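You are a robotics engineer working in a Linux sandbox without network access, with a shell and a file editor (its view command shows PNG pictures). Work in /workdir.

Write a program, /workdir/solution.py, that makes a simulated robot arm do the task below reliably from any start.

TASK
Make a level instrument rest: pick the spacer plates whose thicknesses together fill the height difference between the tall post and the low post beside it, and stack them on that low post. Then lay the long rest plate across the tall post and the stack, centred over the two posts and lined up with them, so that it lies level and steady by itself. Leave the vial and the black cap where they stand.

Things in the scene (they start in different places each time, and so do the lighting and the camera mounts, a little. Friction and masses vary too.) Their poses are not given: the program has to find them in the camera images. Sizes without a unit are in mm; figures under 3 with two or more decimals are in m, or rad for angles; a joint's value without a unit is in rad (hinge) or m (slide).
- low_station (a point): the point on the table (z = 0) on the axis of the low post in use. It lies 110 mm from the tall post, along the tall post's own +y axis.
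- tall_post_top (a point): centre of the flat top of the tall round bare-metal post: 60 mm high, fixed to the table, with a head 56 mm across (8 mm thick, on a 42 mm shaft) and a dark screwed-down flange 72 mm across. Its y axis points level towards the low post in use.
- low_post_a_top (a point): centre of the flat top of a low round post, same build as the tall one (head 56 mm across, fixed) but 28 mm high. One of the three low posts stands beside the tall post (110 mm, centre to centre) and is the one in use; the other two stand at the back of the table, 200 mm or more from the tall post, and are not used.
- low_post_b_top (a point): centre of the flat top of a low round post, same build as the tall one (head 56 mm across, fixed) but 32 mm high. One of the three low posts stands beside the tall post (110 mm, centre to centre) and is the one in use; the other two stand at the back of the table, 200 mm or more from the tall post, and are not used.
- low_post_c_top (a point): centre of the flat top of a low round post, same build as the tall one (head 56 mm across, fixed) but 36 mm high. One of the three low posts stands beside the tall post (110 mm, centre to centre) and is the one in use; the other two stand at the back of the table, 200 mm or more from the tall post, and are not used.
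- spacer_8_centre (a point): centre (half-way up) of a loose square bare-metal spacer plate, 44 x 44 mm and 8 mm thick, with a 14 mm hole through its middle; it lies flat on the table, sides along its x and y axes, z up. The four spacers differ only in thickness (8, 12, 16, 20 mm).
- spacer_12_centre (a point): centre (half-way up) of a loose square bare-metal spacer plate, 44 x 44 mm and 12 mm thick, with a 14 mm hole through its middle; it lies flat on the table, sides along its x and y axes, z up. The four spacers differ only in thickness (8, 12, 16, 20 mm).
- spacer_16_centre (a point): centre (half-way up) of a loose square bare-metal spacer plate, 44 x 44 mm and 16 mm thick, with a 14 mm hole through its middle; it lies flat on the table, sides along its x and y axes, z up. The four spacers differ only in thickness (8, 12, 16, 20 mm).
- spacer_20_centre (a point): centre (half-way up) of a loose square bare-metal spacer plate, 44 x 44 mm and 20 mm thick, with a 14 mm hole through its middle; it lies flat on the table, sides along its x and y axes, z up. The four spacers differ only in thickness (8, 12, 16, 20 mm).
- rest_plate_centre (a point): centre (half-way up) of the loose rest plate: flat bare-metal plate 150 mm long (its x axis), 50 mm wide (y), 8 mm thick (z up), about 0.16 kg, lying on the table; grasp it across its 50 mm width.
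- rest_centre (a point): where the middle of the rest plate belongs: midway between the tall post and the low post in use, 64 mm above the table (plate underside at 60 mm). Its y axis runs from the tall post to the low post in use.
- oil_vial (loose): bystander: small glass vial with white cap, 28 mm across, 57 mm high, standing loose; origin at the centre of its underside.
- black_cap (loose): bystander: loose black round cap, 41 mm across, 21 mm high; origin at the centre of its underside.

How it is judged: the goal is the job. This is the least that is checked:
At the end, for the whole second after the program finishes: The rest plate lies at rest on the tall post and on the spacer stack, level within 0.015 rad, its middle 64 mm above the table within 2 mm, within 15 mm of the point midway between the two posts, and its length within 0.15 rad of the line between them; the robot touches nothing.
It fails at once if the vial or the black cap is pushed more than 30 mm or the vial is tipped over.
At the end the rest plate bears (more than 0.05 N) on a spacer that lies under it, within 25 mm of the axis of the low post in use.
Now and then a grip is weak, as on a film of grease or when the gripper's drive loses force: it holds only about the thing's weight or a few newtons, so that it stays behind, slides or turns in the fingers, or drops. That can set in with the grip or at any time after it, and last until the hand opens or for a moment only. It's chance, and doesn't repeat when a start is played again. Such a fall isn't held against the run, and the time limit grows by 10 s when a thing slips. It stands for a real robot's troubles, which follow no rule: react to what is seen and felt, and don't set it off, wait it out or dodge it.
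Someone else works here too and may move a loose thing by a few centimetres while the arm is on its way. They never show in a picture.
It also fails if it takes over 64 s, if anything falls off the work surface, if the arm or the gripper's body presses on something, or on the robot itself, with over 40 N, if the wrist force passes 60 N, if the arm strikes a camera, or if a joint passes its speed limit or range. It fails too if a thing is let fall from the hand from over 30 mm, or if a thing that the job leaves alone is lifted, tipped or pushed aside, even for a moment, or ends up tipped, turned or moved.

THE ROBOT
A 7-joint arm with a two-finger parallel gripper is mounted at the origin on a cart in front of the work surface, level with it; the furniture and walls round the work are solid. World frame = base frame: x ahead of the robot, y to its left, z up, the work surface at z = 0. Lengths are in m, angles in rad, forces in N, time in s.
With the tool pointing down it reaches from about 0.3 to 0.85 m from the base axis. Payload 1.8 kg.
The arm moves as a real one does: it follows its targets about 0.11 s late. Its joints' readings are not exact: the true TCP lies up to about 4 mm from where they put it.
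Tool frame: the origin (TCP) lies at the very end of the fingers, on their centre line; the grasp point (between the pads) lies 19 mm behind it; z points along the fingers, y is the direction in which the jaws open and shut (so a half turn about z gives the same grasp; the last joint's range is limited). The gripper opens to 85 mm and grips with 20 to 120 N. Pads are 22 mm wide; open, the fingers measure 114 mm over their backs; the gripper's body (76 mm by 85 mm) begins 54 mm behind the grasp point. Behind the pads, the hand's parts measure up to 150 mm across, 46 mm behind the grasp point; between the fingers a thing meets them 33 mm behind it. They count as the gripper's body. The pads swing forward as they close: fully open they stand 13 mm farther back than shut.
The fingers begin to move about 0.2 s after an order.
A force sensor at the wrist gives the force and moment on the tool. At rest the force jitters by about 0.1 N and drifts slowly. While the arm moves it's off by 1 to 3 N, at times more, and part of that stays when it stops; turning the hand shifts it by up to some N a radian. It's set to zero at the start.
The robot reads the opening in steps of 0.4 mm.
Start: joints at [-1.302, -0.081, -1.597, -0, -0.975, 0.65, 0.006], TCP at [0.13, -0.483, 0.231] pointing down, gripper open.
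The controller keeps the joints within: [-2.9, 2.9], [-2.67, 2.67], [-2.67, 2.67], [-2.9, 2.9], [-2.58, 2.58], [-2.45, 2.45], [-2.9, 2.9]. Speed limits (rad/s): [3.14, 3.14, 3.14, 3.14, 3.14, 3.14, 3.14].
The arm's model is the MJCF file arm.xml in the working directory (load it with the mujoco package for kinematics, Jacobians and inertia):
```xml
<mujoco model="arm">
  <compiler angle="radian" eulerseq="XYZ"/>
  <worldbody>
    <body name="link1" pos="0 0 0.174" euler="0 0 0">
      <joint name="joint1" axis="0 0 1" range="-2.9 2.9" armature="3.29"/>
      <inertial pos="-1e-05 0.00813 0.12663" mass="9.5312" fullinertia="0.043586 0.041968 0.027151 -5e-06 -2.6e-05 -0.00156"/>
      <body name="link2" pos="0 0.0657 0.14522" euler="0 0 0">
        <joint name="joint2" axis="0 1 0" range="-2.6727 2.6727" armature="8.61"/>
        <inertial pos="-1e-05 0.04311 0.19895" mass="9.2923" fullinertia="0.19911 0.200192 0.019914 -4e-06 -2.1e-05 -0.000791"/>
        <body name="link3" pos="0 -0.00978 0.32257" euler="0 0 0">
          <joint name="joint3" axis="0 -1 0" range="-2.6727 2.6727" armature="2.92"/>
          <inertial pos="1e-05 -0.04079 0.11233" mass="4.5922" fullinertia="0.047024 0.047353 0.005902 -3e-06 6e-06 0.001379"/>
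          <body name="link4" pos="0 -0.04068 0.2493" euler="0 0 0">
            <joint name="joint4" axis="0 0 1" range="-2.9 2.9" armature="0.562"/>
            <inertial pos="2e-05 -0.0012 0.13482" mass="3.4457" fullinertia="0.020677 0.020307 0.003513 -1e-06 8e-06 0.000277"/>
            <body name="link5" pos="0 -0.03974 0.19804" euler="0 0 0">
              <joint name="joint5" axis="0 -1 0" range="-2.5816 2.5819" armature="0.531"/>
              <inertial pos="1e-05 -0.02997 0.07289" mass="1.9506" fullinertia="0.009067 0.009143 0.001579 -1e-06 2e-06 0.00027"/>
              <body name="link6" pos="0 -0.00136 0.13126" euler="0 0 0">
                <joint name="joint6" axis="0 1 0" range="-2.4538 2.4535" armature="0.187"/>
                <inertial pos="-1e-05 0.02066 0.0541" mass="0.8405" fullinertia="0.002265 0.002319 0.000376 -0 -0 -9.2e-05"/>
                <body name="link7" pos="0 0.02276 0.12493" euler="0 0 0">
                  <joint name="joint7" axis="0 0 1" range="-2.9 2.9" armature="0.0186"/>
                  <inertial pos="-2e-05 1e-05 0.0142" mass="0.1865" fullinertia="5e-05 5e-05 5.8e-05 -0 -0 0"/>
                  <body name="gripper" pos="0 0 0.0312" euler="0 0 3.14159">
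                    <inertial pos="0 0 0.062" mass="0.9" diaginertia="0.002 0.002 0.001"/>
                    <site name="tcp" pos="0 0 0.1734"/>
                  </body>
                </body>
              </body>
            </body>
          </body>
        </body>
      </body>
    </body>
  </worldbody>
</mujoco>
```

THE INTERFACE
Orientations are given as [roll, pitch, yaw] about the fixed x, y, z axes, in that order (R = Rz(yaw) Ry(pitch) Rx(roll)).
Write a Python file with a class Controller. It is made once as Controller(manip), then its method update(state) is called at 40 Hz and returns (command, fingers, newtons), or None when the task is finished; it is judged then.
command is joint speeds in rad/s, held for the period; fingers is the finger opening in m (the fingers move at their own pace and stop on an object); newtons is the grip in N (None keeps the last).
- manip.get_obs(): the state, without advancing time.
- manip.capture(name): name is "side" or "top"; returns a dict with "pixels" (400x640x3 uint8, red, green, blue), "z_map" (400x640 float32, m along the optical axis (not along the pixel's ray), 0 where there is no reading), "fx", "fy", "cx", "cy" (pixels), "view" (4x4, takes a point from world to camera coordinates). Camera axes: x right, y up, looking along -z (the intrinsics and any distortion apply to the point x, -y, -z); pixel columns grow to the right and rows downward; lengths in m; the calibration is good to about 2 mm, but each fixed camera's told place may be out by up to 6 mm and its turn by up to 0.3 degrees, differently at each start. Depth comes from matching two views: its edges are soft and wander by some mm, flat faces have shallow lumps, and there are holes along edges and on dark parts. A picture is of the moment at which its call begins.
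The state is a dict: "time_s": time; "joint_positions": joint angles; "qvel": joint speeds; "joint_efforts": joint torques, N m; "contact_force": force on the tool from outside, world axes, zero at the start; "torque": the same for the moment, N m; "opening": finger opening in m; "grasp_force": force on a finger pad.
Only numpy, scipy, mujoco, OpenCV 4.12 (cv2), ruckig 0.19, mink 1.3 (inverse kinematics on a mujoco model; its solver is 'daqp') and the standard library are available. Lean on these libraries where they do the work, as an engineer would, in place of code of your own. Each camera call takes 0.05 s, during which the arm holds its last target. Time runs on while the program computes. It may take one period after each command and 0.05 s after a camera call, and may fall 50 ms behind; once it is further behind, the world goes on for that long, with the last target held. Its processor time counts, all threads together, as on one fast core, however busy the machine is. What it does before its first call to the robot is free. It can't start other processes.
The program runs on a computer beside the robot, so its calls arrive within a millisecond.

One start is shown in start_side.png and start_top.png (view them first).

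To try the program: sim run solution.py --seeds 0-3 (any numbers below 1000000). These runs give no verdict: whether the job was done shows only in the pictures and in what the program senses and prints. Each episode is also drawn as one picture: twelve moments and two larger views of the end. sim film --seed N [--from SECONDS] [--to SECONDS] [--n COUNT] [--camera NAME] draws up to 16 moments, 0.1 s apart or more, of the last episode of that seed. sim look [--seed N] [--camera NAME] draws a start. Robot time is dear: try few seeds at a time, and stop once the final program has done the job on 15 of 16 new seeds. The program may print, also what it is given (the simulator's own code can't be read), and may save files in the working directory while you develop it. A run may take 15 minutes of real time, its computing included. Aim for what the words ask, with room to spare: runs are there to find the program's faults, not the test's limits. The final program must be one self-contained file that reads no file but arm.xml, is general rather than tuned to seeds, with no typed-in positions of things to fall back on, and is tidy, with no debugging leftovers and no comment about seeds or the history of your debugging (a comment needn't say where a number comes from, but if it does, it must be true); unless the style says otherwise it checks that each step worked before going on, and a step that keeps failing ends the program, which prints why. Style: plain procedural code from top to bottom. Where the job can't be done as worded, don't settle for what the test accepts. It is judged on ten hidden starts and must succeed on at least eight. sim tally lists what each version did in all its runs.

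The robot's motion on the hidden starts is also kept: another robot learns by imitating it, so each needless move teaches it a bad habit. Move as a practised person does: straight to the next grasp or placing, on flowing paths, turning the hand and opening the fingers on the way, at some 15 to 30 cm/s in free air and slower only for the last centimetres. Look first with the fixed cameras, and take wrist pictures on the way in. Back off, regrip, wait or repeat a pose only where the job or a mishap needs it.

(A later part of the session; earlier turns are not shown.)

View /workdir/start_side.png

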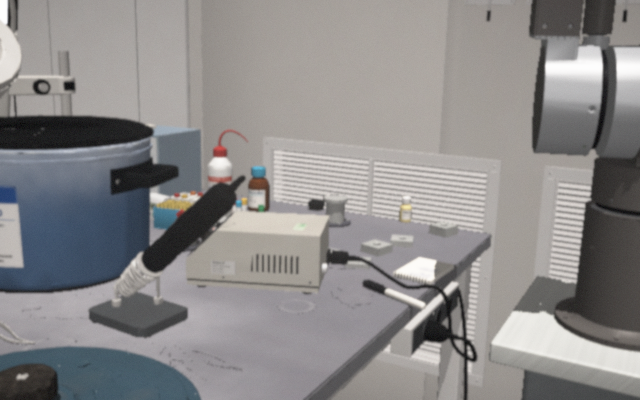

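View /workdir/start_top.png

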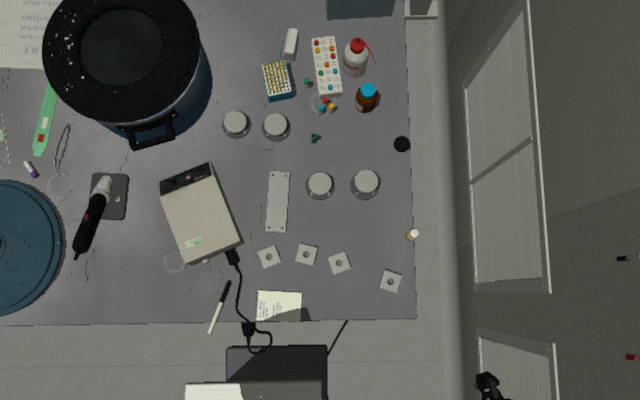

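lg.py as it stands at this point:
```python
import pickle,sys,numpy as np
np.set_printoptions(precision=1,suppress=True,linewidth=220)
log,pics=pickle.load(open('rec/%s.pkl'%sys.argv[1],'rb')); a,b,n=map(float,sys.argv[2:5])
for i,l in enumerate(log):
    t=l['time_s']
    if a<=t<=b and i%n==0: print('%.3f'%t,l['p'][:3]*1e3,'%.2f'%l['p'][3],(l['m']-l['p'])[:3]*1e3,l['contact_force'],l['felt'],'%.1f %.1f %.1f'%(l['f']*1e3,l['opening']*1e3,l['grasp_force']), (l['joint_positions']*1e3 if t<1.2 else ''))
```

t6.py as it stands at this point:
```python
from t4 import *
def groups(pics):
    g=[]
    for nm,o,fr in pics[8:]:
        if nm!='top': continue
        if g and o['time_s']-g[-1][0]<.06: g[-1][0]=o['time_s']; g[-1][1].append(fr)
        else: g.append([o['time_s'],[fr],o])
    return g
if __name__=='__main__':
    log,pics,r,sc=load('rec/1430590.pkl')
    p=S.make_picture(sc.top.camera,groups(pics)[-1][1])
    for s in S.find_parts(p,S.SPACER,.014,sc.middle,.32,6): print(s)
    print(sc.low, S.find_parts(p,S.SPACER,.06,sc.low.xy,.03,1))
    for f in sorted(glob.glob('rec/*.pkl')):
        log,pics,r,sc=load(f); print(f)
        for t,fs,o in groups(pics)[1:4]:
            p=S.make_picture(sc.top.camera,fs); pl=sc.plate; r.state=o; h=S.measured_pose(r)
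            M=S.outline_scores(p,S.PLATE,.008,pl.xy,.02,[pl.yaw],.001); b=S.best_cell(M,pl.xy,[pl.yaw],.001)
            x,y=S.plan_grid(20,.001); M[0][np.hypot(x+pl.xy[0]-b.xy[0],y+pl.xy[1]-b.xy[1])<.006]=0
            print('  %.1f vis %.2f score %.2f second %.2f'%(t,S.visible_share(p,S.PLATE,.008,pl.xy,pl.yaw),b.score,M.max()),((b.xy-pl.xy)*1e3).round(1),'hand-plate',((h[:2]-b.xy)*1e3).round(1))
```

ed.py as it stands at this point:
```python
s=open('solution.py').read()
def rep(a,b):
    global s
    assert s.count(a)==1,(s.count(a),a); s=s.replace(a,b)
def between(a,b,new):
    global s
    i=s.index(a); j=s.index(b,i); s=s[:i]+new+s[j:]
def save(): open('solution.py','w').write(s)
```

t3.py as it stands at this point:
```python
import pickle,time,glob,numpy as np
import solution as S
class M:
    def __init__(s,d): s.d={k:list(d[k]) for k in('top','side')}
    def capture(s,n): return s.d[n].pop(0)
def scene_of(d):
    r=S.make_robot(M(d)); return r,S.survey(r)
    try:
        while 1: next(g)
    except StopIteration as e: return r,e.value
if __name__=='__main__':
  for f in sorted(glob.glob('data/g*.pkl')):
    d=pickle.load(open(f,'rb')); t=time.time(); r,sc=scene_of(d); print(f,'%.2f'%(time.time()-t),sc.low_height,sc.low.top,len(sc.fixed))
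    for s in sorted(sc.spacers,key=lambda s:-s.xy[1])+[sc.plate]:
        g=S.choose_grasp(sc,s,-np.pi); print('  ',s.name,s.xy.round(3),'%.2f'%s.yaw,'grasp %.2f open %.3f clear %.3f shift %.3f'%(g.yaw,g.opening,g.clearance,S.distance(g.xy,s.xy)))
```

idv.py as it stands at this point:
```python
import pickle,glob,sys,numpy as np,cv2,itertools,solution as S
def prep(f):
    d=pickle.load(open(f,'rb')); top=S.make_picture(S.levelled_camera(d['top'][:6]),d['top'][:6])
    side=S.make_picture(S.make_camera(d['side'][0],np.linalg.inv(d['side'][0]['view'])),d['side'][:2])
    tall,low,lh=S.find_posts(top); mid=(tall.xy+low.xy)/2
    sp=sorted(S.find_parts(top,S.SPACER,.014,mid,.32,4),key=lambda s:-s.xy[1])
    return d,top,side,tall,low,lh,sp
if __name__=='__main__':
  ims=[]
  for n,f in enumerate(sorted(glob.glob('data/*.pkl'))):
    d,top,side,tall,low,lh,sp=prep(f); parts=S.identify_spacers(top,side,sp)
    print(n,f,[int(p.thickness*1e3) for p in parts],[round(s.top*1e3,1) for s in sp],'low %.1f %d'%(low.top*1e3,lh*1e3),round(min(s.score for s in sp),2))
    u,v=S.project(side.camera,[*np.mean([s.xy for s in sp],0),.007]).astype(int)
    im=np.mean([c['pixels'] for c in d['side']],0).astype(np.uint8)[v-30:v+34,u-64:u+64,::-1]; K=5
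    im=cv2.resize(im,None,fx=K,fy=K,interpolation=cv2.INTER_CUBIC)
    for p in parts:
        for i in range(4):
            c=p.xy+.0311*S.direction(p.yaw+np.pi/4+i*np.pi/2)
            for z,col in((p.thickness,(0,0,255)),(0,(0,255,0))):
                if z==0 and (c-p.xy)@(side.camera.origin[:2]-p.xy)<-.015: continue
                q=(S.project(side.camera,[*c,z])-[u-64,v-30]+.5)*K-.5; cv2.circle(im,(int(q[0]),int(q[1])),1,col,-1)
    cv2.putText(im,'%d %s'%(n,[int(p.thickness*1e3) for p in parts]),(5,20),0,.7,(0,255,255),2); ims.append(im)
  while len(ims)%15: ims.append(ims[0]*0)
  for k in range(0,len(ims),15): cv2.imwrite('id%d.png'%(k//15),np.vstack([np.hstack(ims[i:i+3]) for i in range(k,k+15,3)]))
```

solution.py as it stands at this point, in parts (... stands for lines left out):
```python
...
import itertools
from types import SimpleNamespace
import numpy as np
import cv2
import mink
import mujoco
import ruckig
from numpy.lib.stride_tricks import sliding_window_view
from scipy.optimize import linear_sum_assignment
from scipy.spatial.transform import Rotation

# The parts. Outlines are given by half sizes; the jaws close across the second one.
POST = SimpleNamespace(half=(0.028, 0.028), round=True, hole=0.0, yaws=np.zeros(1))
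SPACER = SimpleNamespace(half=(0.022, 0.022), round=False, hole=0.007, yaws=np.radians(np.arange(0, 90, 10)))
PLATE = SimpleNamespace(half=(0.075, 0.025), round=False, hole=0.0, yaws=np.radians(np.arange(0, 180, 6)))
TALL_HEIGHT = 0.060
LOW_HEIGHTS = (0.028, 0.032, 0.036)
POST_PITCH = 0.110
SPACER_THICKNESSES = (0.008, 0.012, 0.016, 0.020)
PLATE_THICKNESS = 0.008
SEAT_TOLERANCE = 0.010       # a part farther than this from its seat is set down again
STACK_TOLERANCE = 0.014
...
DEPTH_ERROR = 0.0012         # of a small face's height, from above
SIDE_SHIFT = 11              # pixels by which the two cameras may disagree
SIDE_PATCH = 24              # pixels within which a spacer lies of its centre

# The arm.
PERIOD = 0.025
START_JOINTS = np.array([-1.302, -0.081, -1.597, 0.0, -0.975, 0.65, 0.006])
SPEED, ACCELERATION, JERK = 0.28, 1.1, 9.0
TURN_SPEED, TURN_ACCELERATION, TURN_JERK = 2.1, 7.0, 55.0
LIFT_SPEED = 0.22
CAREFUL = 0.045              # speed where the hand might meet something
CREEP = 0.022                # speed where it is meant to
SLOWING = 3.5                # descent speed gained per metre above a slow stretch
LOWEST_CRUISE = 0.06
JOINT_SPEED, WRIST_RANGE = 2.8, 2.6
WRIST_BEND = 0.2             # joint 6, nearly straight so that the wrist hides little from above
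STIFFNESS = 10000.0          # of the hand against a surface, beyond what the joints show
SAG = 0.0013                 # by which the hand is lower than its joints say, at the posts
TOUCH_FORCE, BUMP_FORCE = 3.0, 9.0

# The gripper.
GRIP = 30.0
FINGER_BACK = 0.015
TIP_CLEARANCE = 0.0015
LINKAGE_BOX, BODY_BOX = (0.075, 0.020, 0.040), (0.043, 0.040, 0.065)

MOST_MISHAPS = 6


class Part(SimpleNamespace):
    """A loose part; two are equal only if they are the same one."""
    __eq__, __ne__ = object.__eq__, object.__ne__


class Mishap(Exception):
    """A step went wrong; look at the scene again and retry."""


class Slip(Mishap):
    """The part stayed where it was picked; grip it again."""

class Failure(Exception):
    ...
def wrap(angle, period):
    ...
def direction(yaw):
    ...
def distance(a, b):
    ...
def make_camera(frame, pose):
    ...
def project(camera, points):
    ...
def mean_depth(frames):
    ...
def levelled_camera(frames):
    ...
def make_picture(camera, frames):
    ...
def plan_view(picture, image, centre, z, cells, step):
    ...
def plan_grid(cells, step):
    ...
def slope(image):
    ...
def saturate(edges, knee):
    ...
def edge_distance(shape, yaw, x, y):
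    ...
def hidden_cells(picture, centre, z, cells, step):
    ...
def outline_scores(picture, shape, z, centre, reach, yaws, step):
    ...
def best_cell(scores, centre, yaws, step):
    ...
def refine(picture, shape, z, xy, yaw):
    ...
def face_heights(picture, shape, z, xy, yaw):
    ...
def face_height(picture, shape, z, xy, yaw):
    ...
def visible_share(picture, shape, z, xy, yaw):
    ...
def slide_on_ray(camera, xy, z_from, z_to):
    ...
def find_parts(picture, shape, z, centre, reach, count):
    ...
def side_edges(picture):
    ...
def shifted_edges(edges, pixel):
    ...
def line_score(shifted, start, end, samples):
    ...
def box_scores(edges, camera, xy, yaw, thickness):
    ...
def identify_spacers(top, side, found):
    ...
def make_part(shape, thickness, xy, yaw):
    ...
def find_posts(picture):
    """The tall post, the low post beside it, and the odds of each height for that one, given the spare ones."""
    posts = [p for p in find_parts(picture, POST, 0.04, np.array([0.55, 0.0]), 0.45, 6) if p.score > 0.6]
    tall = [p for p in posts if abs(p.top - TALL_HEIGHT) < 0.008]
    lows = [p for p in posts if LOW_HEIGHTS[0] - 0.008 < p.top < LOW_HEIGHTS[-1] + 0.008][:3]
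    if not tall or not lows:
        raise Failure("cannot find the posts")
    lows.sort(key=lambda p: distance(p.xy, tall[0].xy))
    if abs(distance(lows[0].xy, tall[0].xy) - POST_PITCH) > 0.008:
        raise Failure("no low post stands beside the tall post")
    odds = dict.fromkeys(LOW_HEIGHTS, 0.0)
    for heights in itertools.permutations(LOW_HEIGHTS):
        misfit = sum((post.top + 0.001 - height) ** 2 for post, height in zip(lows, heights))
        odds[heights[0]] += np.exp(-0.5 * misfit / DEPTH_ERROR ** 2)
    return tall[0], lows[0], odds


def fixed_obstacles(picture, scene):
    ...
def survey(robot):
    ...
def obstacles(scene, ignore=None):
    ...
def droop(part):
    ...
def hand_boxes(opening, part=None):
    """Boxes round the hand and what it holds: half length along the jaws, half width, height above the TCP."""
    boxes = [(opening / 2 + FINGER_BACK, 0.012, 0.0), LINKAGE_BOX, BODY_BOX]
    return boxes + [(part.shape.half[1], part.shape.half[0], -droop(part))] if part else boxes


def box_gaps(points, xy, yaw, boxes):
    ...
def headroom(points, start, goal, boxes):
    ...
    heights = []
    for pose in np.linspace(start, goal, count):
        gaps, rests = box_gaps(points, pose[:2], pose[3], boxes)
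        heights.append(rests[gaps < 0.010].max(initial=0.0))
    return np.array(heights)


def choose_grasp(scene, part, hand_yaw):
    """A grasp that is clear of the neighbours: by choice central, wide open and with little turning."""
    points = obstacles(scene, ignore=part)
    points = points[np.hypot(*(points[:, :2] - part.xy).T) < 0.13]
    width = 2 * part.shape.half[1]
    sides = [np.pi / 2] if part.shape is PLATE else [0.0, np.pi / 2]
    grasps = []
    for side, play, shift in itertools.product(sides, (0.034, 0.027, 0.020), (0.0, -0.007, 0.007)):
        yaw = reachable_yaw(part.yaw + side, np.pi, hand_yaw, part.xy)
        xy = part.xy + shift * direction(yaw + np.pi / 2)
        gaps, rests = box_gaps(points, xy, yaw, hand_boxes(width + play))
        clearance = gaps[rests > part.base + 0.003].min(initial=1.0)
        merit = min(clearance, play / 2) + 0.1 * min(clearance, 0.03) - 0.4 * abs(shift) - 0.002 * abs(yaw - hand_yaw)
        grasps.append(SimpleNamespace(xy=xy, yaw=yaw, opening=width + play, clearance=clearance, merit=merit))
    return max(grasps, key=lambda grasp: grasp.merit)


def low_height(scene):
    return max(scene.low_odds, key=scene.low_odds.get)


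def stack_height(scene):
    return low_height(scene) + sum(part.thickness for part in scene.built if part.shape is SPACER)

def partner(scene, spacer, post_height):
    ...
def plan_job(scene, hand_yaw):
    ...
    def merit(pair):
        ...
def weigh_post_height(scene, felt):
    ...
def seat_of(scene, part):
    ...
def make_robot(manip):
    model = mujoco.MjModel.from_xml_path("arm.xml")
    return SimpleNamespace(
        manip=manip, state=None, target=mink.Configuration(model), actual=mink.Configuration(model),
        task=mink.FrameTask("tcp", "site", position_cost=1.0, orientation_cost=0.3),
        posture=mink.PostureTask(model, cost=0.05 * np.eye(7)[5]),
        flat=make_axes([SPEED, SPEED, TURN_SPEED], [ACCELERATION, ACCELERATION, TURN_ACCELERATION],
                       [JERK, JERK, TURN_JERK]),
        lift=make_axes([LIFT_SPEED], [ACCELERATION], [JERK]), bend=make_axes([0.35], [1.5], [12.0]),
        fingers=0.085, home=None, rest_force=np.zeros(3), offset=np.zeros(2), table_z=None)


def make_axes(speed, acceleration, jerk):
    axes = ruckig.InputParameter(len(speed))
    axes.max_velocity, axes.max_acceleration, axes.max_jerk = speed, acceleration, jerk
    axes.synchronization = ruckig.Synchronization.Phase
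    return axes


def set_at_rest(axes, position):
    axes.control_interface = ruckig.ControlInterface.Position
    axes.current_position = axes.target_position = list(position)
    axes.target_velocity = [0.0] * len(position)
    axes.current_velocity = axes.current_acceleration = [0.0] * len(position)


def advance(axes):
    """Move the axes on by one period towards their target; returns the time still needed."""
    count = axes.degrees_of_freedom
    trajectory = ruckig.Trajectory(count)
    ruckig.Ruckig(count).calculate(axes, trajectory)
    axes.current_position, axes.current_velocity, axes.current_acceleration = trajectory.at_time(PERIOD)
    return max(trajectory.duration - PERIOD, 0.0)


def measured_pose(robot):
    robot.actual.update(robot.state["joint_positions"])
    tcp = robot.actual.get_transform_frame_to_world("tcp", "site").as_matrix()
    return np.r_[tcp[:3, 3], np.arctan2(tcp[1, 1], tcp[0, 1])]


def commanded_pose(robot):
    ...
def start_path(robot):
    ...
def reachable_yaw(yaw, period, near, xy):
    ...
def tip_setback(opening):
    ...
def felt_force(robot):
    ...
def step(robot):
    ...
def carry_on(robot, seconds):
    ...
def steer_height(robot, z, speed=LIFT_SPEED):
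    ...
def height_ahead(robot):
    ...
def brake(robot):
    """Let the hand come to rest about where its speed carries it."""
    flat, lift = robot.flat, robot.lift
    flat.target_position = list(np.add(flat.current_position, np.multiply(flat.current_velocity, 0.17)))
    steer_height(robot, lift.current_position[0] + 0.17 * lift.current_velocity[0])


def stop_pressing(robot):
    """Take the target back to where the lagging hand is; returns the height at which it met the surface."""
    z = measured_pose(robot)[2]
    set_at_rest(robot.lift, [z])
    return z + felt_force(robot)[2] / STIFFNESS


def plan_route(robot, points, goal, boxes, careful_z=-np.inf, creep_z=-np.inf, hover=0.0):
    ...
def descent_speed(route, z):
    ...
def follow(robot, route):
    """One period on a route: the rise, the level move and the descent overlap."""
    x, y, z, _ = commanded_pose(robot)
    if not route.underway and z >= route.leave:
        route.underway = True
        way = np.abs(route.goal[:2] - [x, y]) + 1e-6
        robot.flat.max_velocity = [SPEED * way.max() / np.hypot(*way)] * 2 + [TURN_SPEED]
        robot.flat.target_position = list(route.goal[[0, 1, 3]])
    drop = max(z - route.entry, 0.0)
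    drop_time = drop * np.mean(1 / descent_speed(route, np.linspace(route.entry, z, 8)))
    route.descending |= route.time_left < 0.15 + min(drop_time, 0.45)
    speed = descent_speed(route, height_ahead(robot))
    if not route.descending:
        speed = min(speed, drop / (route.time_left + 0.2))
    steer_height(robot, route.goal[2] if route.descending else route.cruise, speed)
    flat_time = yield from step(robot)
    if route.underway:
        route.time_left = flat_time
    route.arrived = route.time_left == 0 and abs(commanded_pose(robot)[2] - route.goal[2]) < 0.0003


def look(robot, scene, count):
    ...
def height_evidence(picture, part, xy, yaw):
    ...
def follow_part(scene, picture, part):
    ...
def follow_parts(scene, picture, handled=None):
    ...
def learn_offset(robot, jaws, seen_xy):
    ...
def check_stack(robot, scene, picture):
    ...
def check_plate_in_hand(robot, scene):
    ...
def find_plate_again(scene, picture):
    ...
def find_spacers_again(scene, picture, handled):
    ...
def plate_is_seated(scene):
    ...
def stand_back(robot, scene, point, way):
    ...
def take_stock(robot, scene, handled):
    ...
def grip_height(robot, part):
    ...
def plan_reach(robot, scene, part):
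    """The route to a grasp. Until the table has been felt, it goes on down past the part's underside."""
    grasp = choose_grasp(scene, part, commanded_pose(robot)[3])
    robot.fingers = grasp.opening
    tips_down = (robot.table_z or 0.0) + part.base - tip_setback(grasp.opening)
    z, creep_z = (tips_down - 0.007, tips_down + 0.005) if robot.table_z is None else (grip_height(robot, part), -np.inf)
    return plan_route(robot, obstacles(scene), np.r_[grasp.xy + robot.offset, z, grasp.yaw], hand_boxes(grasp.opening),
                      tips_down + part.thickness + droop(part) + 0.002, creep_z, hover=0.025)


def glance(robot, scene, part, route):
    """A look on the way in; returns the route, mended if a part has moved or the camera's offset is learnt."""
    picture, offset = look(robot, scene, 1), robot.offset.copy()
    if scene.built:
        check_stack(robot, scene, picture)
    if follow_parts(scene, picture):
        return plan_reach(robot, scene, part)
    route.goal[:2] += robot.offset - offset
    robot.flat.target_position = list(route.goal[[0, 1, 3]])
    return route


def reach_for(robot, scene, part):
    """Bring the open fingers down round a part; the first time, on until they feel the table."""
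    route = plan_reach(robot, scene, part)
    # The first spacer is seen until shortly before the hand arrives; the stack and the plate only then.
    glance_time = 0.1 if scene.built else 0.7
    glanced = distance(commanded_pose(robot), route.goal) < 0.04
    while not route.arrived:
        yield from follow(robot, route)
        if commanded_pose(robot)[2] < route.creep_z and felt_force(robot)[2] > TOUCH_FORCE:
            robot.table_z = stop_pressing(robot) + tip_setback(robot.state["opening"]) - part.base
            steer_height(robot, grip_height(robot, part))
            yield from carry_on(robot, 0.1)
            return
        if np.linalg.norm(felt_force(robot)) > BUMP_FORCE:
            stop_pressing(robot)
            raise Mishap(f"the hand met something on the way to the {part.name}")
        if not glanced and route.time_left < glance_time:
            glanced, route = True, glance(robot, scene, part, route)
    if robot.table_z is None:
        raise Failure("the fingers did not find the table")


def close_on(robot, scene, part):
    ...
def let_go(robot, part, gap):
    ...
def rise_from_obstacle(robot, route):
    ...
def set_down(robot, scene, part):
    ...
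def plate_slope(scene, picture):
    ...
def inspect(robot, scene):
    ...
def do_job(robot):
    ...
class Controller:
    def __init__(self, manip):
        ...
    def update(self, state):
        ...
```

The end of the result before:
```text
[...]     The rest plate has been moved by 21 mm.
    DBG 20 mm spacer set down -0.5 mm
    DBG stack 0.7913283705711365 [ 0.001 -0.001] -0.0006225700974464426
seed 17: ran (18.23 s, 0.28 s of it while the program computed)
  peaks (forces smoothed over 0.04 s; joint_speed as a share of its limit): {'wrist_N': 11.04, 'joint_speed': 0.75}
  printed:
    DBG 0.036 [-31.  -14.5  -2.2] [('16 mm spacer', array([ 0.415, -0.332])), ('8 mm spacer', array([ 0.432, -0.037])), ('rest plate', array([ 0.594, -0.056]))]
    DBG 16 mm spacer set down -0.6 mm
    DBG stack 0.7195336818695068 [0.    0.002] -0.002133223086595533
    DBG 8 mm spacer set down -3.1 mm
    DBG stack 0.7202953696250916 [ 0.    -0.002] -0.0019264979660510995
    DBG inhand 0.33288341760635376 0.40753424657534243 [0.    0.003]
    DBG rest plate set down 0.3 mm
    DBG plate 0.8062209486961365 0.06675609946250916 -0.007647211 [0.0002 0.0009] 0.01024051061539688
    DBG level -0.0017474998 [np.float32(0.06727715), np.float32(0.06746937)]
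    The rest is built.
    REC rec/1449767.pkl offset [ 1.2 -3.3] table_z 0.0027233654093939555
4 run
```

```bash
cd /workdir; python lg.py 1535267 11.5 12.5 1; python lg.py 1449767 9.6 10.6 2; cat > t10.py <<'E'
from t6 import *
log,pics,r,sc=load('rec/1535267.pkl'); g=groups(pics)
p=S.make_picture(sc.top.camera,g[0][1]); S.follow_parts(sc,p); print(sc.plate)
for t,fs,o in g[1:4]: S.follow_parts(sc,S.make_picture(sc.top.camera,fs))
print(sc.plate); gr=S.choose_grasp(sc,sc.plate,-1.5); print(gr)
im=S.plan_view(sc.top,np.exp(sc.top.shade),gr.xy,.1,300,.0005); im=cv2.cvtColor(im.clip(0,255).astype(np.uint8),cv2.COLOR_GRAY2BGR)
for q in sc.fixed:
    if q[2]>.04: cv2.circle(im,tuple(((q[:2]-gr.xy)/.0005+300).astype(int).tolist()),1,(0,0,255) if q[2]>.08 else (0,255,0),-1)
for L,W,_ in S.hand_boxes(gr.opening):
    c=[(a*L*S.direction(gr.yaw)+b*W*S.direction(gr.yaw+np.pi/2))/.0005+300 for a,b in((1,1),(1,-1),(-1,-1),(-1,1))]; cv2.polylines(im,[np.array(c,np.int32)],1,(255,0,0))
cv2.imwrite('v.png',im)
E
python t10.py
```

View /workdir/v.png

```text
11.508 [579.1 -55.2  88.1] -1.77 [ -0.9 -29.    3.8] [-0.1  0.6 -0.6] [ 0.3  0.4 -0.1] 84.0 83.9 0.0 
11.533 [579.5 -49.6  88.1] -1.72 [ -0.9 -29.    3.8] [-1.   0.6 -0.3] [-0.5  0.4  0.2] 84.0 83.9 0.0 
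11.558 [580.  -44.1  88.1] -1.68 [ -1.  -28.9   3.8] [-0.8  0.5 -0.1] [-0.3  0.2  0.3] 84.0 83.9 0.0 
11.583 [580.5 -38.8  88.1] -1.64 [ -1.  -28.6   3.8] [-0.6  0.4  0.1] [-0.1  0.1  0.5] 84.0 83.9 0.0 
11.608 [581.  -33.8  88.1] -1.61 [ -1.  -28.    3.8] [-0.   0.2 -1. ] [ 0.4 -0.1 -0.5] 84.0 83.9 0.0 
11.633 [581.5 -29.3  88.1] -1.58 [ -1.  -26.9   3.8] [-0.2 -0.8 -0.4] [ 0.2 -0.9  0.1] 84.0 83.9 0.0 
11.658 [582.  -25.4  88.1] -1.56 [ -1.  -25.2   3.8] [ 0.1 -0.5 -0.5] [ 0.4 -0.6 -0. ] 84.0 83.9 0.0 
11.683 [582.5 -22.2  88.1] -1.54 [ -1.  -22.8   3.8] [-0.2  0.3 -0.5] [ 0.1  0.2 -0.1] 84.0 83.9 0.0 
11.708 [583.  -19.7  88.1] -1.52 [ -1.  -20.    3.8] [-0.2  0.7 -0.2] [0.1 0.6 0.2] 84.0 83.9 0.0 
11.733 [583.5 -17.9  88.1] -1.51 [ -1.2 -16.5   3.8] [ 0.2  1.1 -1.2] [ 0.5  0.9 -0.7] 84.0 83.9 0.0 
11.758 [584.  -16.7  87.9] -1.50 [ -1.5 -12.9   3.9] [-0.3  0.9 -0.9] [ 0.   0.6 -0.3] 84.0 83.9 0.0 
11.783 [584.4 -16.   87.5] -1.50 [-1.8 -9.3  4.4] [-1.1  1.  -1. ] [-0.7  0.6 -0.4] 84.0 83.9 0.0 
11.858 [584.7 -15.7  86.6] -1.50 [-1.7 -1.2  5.2] [-0.4  1.5 -0.9] [-0.   1.  -0.3] 84.0 83.9 0.0 
11.883 [584.8 -15.6  85.2] -1.50 [-1.7 -0.   6.5] [ 0.2  1.3 -0.3] [0.5 0.7 0.3] 84.0 83.9 0.0 
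11.908 [584.8 -15.6  83.1] -1.50 [-1.6  0.5  8.5] [ 0.   0.7 -0.4] [0.3 0.2 0.2] 84.0 83.9 0.0 
11.933 [584.8 -15.6  80.3] -1.50 [-1.5  0.6 11. ] [-0.4  0.5 -0.1] [-0.1 -0.1  0.4] 84.0 83.9 0.0 
11.958 [584.8 -15.6  76.8] -1.50 [-1.2  0.5 14. ] [-0.7  0.3 -0.3] [-0.4 -0.3  0.2] 84.0 83.9 0.0 
11.983 [584.8 -15.6  72.7] -1.50 [-0.5  0.5 17.3] [-0.7  0.2 -0.4] [-0.4 -0.3  0.1] 84.0 83.9 0.0 
12.008 [584.8 -15.6  68. ] -1.50 [ 0.6  0.4 20.9] [-1.   0.  -0.6] [-0.6 -0.4 -0.1] 84.0 83.9 0.0 
12.033 [584.8 -15.6  62.9] -1.50 [ 2.2  0.4 24.7] [-0.6 -0.  -0.1] [-0.2 -0.4  0.4] 84.0 83.9 0.0 
12.058 [584.8 -15.6  57.5] -1.50 [ 4.   0.4 28.3] [-0.  -0.1  0.6] [ 0.4 -0.4  1. ] 84.0 83.9 0.0 
12.083 [584.8 -15.6  52.1] -1.50 [ 5.3  0.3 31.2] [0.2 0.  1.4] [ 0.5 -0.3  1.6] 84.0 83.9 0.0 
12.108 [584.8 -15.6  46.6] -1.50 [ 6.   0.3 33. ] [ 0.5 -0.   1.8] [ 0.8 -0.3  1.9] 84.0 83.9 0.0 
12.133 [584.8 -15.6  41.3] -1.50 [ 6.   0.4 33.6] [1.1 0.2 1.5] [ 1.2 -0.1  1.4] 84.0 83.9 0.0 
12.158 [584.8 -15.6  36.3] -1.50 [ 5.4  0.4 33.1] [ 0.2 -0.2  0.4] [ 0.3 -0.4  0.3] 84.0 83.9 0.0 
12.183 [584.8 -15.6  31.7] -1.50 [ 4.4  0.4 31.7] [-0.9 -0.4  0.1] [-0.7 -0.6 -0.1] 84.0 83.9 0.0 
12.208 [584.8 -15.6  27.7] -1.50 [ 3.4  0.4 29.6] [-1.1 -0.2  0. ] [-0.8 -0.4 -0.1] 84.0 83.9 0.0 
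12.233 [584.8 -15.6  24.3] -1.50 [ 2.7  0.4 27. ] [-0.8 -0.4 -0.4] [-0.5 -0.5 -0.5] 84.0 83.9 0.0 
12.258 [584.8 -15.6  21.4] -1.50 [ 2.2  0.5 24.2] [-0.8  0.3 -0.2] [-0.4  0.2 -0.2] 84.0 83.9 0.0 
12.283 [584.8 -15.6  40.3] -1.50 [1.8 0.5 0. ] [-0.1 -4.8 16.9] [ 0.3 -4.7 16.7] 84.0 83.9 0.0 
12.308 [584.8 -15.6  40.4] -1.50 [ 4.  -1.8 -3.3] [  0.8 -10.2   0.7] [  1.1 -10.    0.4] 84.0 83.9 0.0 
12.333 [584.8 -15.6  40.5] -1.50 [ 5.3 -1.1 -6.6] [4.1 1.2 0.4] [4.2 1.3 0.2] 84.0 83.9 0.0 
12.358 [584.8 -15.6  41. ] -1.50 [  3.8  -1.6 -10.2] [  5.2 -10.6   1. ] [  5.1 -10.4   0.7] 84.0 83.9 0.0 
12.383 [584.8 -15.6  41.8] -1.50 [  2.8  -1.9 -12.3] [  7.  -14.4 -10.4] [  6.8 -14.  -10.6] 84.0 83.9 0.0 
12.408 [584.8 -15.6  43.3] -1.50 [  1.5  -2.2 -12.9] [  5.  -12.7  -7.8] [  4.7 -12.2  -7.9] 84.0 83.9 0.0 
12.433 [584.8 -15.6  45.4] -1.50 [  0.3  -2.6 -12.9] [ 1.  -9.6 -4.6] [ 0.5 -8.9 -4.5] 84.0 83.9 0.0 
12.458 [584.8 -15.6  48.2] -1.50 [  0.1  -2.7 -13.5] [ -0.1 -10.7  -3.6] [-0.5 -9.9 -3.4] 84.0 83.9 0.0 
12.483 [584.8 -15.6  51.6] -1.50 [  0.5  -2.6 -15.3] [  1.  -13.6  -3.5] [  0.6 -12.7  -3. ] 84.0 83.9 0.0 
9.633 [ 611.6 -210.9   79.1] -3.21 [-23.9  25.3  -4.6] [ 0.  -0.3 -0.9] [-0.  -0.2 -0.5] 32.0 43.1 22.9 
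9.683 [ 615.4 -214.8   76.9] -3.22 [-18.1  20.1  -2.9] [ 0.1 -0.2 -0.1] [ 0.1 -0.   0.2] 32.0 43.1 22.9 
9.733 [ 616.9 -216.3   73.1] -3.22 [-11.6  13.5  -0.1] [ 0.6 -0.3  0.2] [ 0.5 -0.1  0.4] 32.0 43.1 22.9 
9.783 [ 617.2 -216.6   68.9] -3.23 [-6.2  7.8  2.3] [ 1.2 -1.5  0. ] [ 0.9 -1.1  0.3] 32.0 43.1 22.9 
9.833 [ 617.2 -216.6   65.4] -3.23 [-3.3  4.6  2.8] [ 2.1 -1.8  0. ] [ 1.6 -1.2  0.2] 32.0 43.1 22.9 
9.883 [ 617.2 -216.6   63.4] -3.23 [-4.7  4.6  1.2] [ 0.1 -0.6 -0.7] [-0.5  0.1 -0.5] 32.0 43.1 22.9 
9.933 [ 617.2 -216.6   62. ] -3.23 [-5.2  4.9 -0.1] [-1.3  0.9 -1.7] [-1.7  1.3 -1.2] 32.0 43.1 22.9 
9.983 [ 617.2 -216.6   60.8] -3.23 [-2.   3.5  1.4] [ 0.3  0.  -0.8] [-0.   0.4 -0.2] 32.0 43.1 22.9 
10.033 [ 617.2 -216.6   59.7] -3.23 [0.7 2.1 3.7] [-0.1  0.1  0.8] [-0.3  0.3  1.2] 32.0 43.1 22.9 
10.083 [ 617.2 -216.6   58.6] -3.23 [1.7 1.4 4.1] [ 1.  -0.2 -0. ] [0.6 0.  0.2] 32.0 43.1 22.9 
10.133 [ 617.2 -216.6   57.5] -3.23 [0.5 1.5 3.2] [-0.1  0.5 -0.7] [-0.5  0.6 -0.4] 32.0 43.1 22.9 
10.183 [ 617.2 -216.6   56.4] -3.23 [-0.4  1.3  2.9] [-0.6  0.3 -0.9] [-0.8  0.3 -0.4] 32.0 43.1 22.9 
10.233 [ 617.2 -216.6   55.3] -3.23 [-0.1  0.9  3.5] [ 0.   0.2 -0.3] [-0.1  0.2  0.2] 32.0 43.1 22.9 
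10.283 [ 617.2 -216.6   54.2] -3.23 [0.6 0.4 4.1] [ 0.3  0.1 -0.2] [0.2 0.1 0.2] 32.0 43.1 22.9 
10.333 [ 617.2 -216.6   53. ] -3.23 [0.7 0.1 4.5] [ 0.2  0.3 -0.1] [0.1 0.2 0.3] 32.0 43.1 22.9 
10.383 [ 617.2 -216.6   51.4] -3.23 [ 0.6 -0.   5.1] [-0.  -0.1 -0.1] [-0.2 -0.2  0.2] 32.0 43.1 22.9 
10.433 [ 617.2 -216.6   49.6] -3.23 [ 0.6 -0.1  5.6] [0.1 0.3 2.2] [0.  0.2 2.4] 32.0 43.1 23.0 
10.483 [ 617.2 -216.6   48.7] -3.23 [ 0.6 -0.2  5.3] [-0.4  0.1  2.3] [-0.4 -0.   2.2] 32.0 43.1 22.9 
10.533 [ 617.2 -216.6   53.3] -3.23 [ 0.6 -0.3 -0.9] [-0.2 -0.2  2.4] [-0.2 -0.2  2. ] 78.0 43.1 22.9 
Part(name='rest plate', shape=namespace(half=(0.075, 0.025), round=False, hole=0.0, yaws=array([0.        , 0.10471976, 0.20943951, 0.31415927, 0.41887902,
       0.52359878, 0.62831853, 0.73303829, 0.83775804, 0.9424778 ,
       1.04719755, 1.15191731, 1.25663706, 1.36135682, 1.46607657,
       1.57079633, 1.67551608, 1.78023584, 1.88495559, 1.98967535,
       2.0943951 , 2.19911486, 2.30383461, 2.40855437, 2.51327412,
       2.61799388, 2.72271363, 2.82743339, 2.93215314, 3.0368729 ])), thickness=0.008, xy=array([ 0.60470428, -0.03633419]), yaw=0.07330382858376185, base=0.0, tilt=0.0, jaws=None)
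The rest plate has been moved by 25 mm.
Part(name='rest plate', shape=namespace(half=(0.075, 0.025), round=False, hole=0.0, yaws=array([0.        , 0.10471976, 0.20943951, 0.31415927, 0.41887902,
       0.52359878, 0.62831853, 0.73303829, 0.83775804, 0.9424778 ,
       1.04719755, 1.15191731, 1.25663706, 1.36135682, 1.46607657,
       1.57079633, 1.67551608, 1.78023584, 1.88495559, 1.98967535,
       2.0943951 , 2.19911486, 2.30383461, 2.40855437, 2.51327412,
       2.61799388, 2.72271363, 2.82743339, 2.93215314, 3.0368729 ])), thickness=0.008, xy=array([ 0.59170428, -0.01533419]), yaw=0.07330382858376185, base=0.0, tilt=0.0, jaws=None)
namespace(xy=array([ 0.59170428, -0.01533419]), yaw=-1.4974924982111348, opening=0.084, clearance=np.float64(-0.004846550578823758), merit=np.float64(-0.005336220640283864))
```

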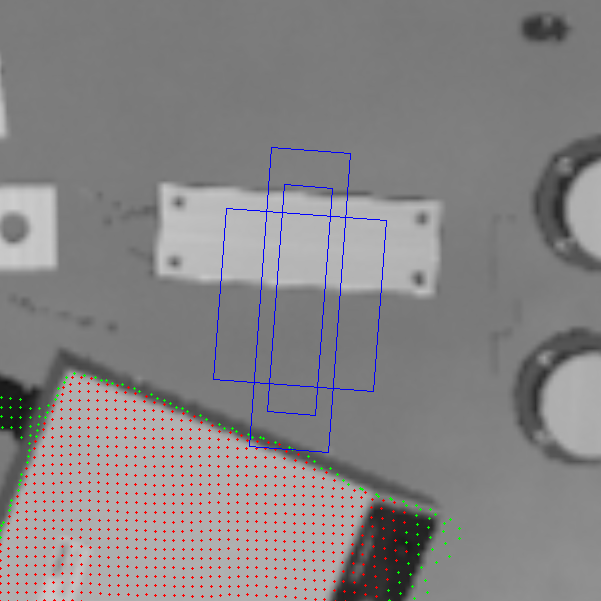

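```bash
cd /workdir; python - <<'E'
from ed import *
rep("0.28, 1.1, 9.0","0.28, 1.0, 7.0")
rep("LINKAGE_BOX, BODY_BOX = (0.075, 0.020, 0.040), (0.043, 0.040, 0.065)\n","")
rep("    boxes = [(opening / 2 + FINGER_BACK, 0.012, 0.0), LINKAGE_BOX, BODY_BOX]\n","""    fingers = opening / 2 + 0.015, 0.012, 0.0
    linkage = max(opening / 2 + 0.0325, 0.069), 0.020, 0.040
    body = 0.043, 0.040, 0.065
    boxes = [fingers, linkage, body]
""")
rep("FINGER_BACK = 0.015\n","")
between("def choose_grasp","def low_height",'''def choose_grasp(scene, part, hand_yaw):
    """A grasp with room both round the part and beside the hand; by choice central and with little turning."""
    points = obstacles(scene, ignore=part)
    points = points[np.hypot(*(points[:, :2] - part.xy).T) < 0.13]
    length, width = 2 * np.array(part.shape.half)
    grasps = []
    for side, play, shift in itertools.product(part.shape.sides, (0.034, 0.027, 0.020), part.shape.shifts):
        yaw = reachable_yaw(part.yaw + side, np.pi, hand_yaw, part.xy)
        xy = part.xy + shift * direction(yaw + np.pi / 2)
        gaps, rests = box_gaps(points, xy, yaw, hand_boxes(width + play))
        clearance = gaps[rests > part.base + 0.003].min(initial=0.05) - 0.006 * part.bumps
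        merit = (min(clearance, play / 2, 0.012) + 0.08 * play + 0.05 * min(clearance, 0.025)
                 - 0.012 * abs(shift) / length - 0.002 * abs(yaw - hand_yaw))
        tight_z = rests[gaps < 0.006 * (1 + part.bumps)].max(initial=0.0)
        grasps.append(SimpleNamespace(xy=xy, yaw=yaw, opening=width + play, merit=merit, tight_z=tight_z))
    return max(grasps, key=lambda grasp: grasp.merit)


''')
between("# The parts. Outlines","TALL_HEIGHT",'''# The parts: half sizes of the outline, yaws at which to search for it, directions in which the jaws
# may close on it, and how far off its middle they may.
POST = SimpleNamespace(half=(0.028, 0.028), round=True, hole=0.0, yaws=np.zeros(1))
SPACER = SimpleNamespace(half=(0.022, 0.022), round=False, hole=0.007, yaws=np.radians(np.arange(0, 90, 10)),
                         sides=(0.0, np.pi / 2), shifts=(0.0, -0.007, 0.007))
PLATE = SimpleNamespace(half=(0.075, 0.025), round=False, hole=0.0, yaws=np.radians(np.arange(0, 180, 6)),
                        sides=(np.pi / 2,), shifts=np.linspace(-0.045, 0.045, 7))
''')
rep("jaws=None)","jaws=None, bumps=0)")
rep("""            stop_pressing(robot)
            raise Mishap(f"the hand met""","""            stop_pressing(robot)
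            part.bumps += 1
            raise Mishap(f"the hand met""")
between("    z, creep_z = (tips_down","def glance",'''    careful_z = max(tips_down + part.thickness + droop(part) + 0.002, grasp.tight_z)
    if robot.table_z is None:
        z, creep_z = tips_down - 0.007, tips_down + 0.005
    else:
        z, creep_z = grip_height(robot, part), -np.inf
    return plan_route(robot, obstacles(scene), np.r_[grasp.xy + robot.offset, z, grasp.yaw],
                      hand_boxes(grasp.opening), careful_z, creep_z, hover=0.025)


''')
rep("class Mishap(",'''class Axes(ruckig.InputParameter):
    """State, limits and target of axes that move together, with their own trajectory generator."""

    def __init__(self, speed, acceleration, jerk):
        super().__init__(len(speed))
        self.max_velocity, self.max_acceleration, self.max_jerk = speed, acceleration, jerk
        self.generator, self.output = ruckig.Ruckig(len(speed), PERIOD), ruckig.OutputParameter(len(speed))


class Mishap(''')
between("def make_axes","def set_at_rest","")
import ed
ed.s=ed.s.replace("make_axes(","Axes(")
between("    count = axes.degrees_of_freedom","def measured_pose",'''    try:
        axes.generator.update(axes, axes.output)
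    except ruckig.RuckigError:
        # Rounding can defeat the timing of several axes to end together; each alone always has a solution.
        axes.synchronization = ruckig.Synchronization.No
        axes.generator.update(axes, axes.output)
    axes.output.pass_to_input(axes)
    return max(axes.output.trajectory.duration - axes.output.time, 0.0)


''')
rep("        robot.flat.target_position = list(route.goal[[0, 1, 3]])\n    drop","        robot.flat.target_position = list(route.goal[[0, 1, 3]])\n        robot.flat.synchronization = ruckig.Synchronization.Phase\n    drop")
save()
E
cat > t11.py <<'E'
from t3 import *
import copy
rng=np.random.default_rng(1)
for f in sorted(glob.glob('data/*.pkl')):
    d=pickle.load(open(f,'rb')); r,sc=scene_of({'top':d['top'][:6],'side':d['side']}); out=[]
    def desc(s):
        t=time.time(); g=S.choose_grasp(sc,s,-3.1); t=time.time()-t; P=S.obstacles(sc,s); ga,re=S.box_gaps(P,g.xy,g.yaw,S.hand_boxes(g.opening))
        return '%s o%d s%d c%d%s'%('x' if abs(np.cos(g.yaw))>.7 else 'y',round(g.opening*1e3),round(1e3*S.distance(g.xy,s.xy)),1e3*ga[re>.003].min(),'T' if g.tight_z>.02 else '')
    out=[desc(s) for s in sorted(sc.spacers,key=lambda s:-s.xy[1])+[sc.plate]]
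    sc.plate.xy=sc.plate.xy+[-.012,.033]; print(' | '.join(out),'|| moved',desc(sc.plate))
E
python t11.py; cat > fuzz.py <<'E'
import numpy as np, solution as S, ruckig
rng=np.random.default_rng(0); r=S.make_robot(None); S.start_path(r); bad=0; fb=0
for k in range(30000):
    r.flat.synchronization=ruckig.Synchronization.Phase
    sc=rng.choice([1e-9,1e-3,1e-2,.3]); r.flat.target_position=list(np.array(r.flat.target_position)+sc*rng.normal(size=3)*[1,1,4]) if k%50 else [.4,0.,-2.]
    v=rng.uniform(.2,.28); r.flat.max_velocity=[v,v,2.1]; z=rng.uniform(0,.1); sp=rng.uniform(.02,.22)
    for i in range(rng.integers(1,50)):
        S.steer_height(r,z,sp)
        try: S.advance(r.flat); S.advance(r.lift)
        except Exception as e: bad+=1; print(str(e)[:300])
    fb+=r.flat.synchronization!=ruckig.Synchronization.Phase
print(bad,fb)
E
python fuzz.py | tail -20
```

```text
x o78 s0 c21 | x o78 s0 c17 | x o78 s0 c49 | x o78 s0 c27 | y o84 s0 c16 || moved y o70 s45 c5
x o78 s0 c23 | x o78 s0 c16 | x o78 s0 c51 | x o78 s0 c31 | y o84 s0 c21 || moved y o70 s45 c3T
x o78 s7 c12 | x o78 s0 c20 | x o78 s0 c38 | x o78 s0 c14 | y o84 s0 c25 || moved y o84 s45 c13
x o78 s0 c15 | x o78 s0 c32 | x o78 s0 c46 | x o78 s0 c36 | y o84 s0 c20 || moved y o70 s45 c10
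x o78 s0 c11 | x o78 s0 c16 | x o78 s0 c48 | x o78 s0 c41 | y o84 s0 c20 || moved y o77 s45 c11
x o78 s0 c12 | x o78 s0 c30 | x o78 s0 c39 | x o78 s0 c22 | y o84 s0 c36 || moved y o77 s0 c13
x o78 s0 c4T | x o78 s0 c21 | x o78 s0 c51 | x o78 s0 c50 | y o84 s0 c11 || moved y o70 s45 c10
x o78 s0 c14 | x o78 s0 c30 | x o78 s0 c19 | x o78 s0 c31 | y o84 s0 c36 || moved y o77 s0 c12
x o71 s0 c14 | x o78 s0 c32 | x o78 s0 c50 | x o78 s0 c43 | y o84 s0 c28 || moved y o77 s30 c13
x o78 s0 c12 | x o71 s0 c11 | x o78 s0 c54 | y o78 s0 c21 | y o84 s0 c22 || moved y o70 s45 c4T
x o64 s0 c11 | x o78 s0 c33 | x o78 s0 c40 | x o78 s0 c37 | y o84 s0 c16 || moved y o84 s45 c13
x o78 s0 c12 | x o78 s0 c37 | x o78 s0 c36 | x o78 s0 c33 | y o84 s0 c22 || moved y o84 s45 c12
x o78 s7 c15 | y o78 s0 c14 | x o78 s0 c53 | x o78 s0 c29 | y o84 s0 c28 || moved y o84 s30 c12
x o78 s0 c15 | x o78 s0 c19 | x o78 s0 c48 | x o78 s0 c27 | y o84 s0 c27 || moved y o84 s30 c11
x o78 s0 c6 | x o78 s0 c30 | x o78 s0 c55 | x o71 s0 c13 | y o84 s0 c28 || moved y o77 s30 c12
x o78 s0 c16 | x o78 s0 c31 | x o78 s0 c61 | x o78 s0 c48 | y o84 s0 c25 || moved y o70 s45 c8
y o64 s7 c7 | x o78 s0 c21 | x o78 s0 c53 | x o78 s0 c48 | y o77 s0 c14 || moved y o70 s45 c1T
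x o78 s0 c16 | x o78 s0 c16 | x o78 s0 c50 | x o78 s0 c16 | y o84 s0 c25 || moved y o84 s45 c12
x o64 s7 c8 | x o78 s0 c18 | x o78 s0 c20 | x o78 s0 c30 | y o84 s0 c17 || moved y o70 s45 c1T
x o64 s0 c10 | x o78 s0 c24 | x o78 s0 c46 | x o78 s0 c57 | y o84 s0 c22 || moved y o70 s30 c5T
x o78 s0 c1T | x o78 s0 c25 | x o78 s0 c34 | x o78 s0 c41 | y o84 s0 c21 || moved y o70 s45 c8
x o78 s0 c20 | y o78 s0 c14 | x o78 s0 c54 | x o78 s0 c47 | y o84 s0 c29 || moved y o70 s15 c9
x o78 s7 c11 | x o78 s7 c16 | x o78 s0 c59 | x o78 s0 c36 | y o84 s0 c27 || moved y o77 s30 c12
x o71 s0 c13 | x o78 s0 c14 | x o78 s0 c46 | x o78 s0 c22 | y o84 s0 c19 || moved y o77 s45 c13
x o71 s7 c12 | x o78 s0 c19 | x o78 s0 c44 | x o78 s0 c35 | y o84 s0 c29 || moved y o77 s15 c13
x o78 s0 c26 | x o78 s0 c42 | x o78 s0 c67 | x o78 s0 c12 | y o84 s0 c29 || moved y o77 s15 c14
x o71 s0 c9 | x o78 s0 c29 | x o78 s0 c35 | x o78 s0 c40 | y o84 s0 c25 || moved y o77 s30 c12
x o78 s7 c2T | x o78 s0 c30 | x o78 s0 c41 | x o78 s0 c22 | y o84 s0 c23 || moved y o77 s0 c11
x o71 s0 c10 | x o78 s0 c16 | x o78 s0 c57 | x o78 s0 c45 | y o84 s0 c16 || moved y o70 s45 c3T
0 0
```

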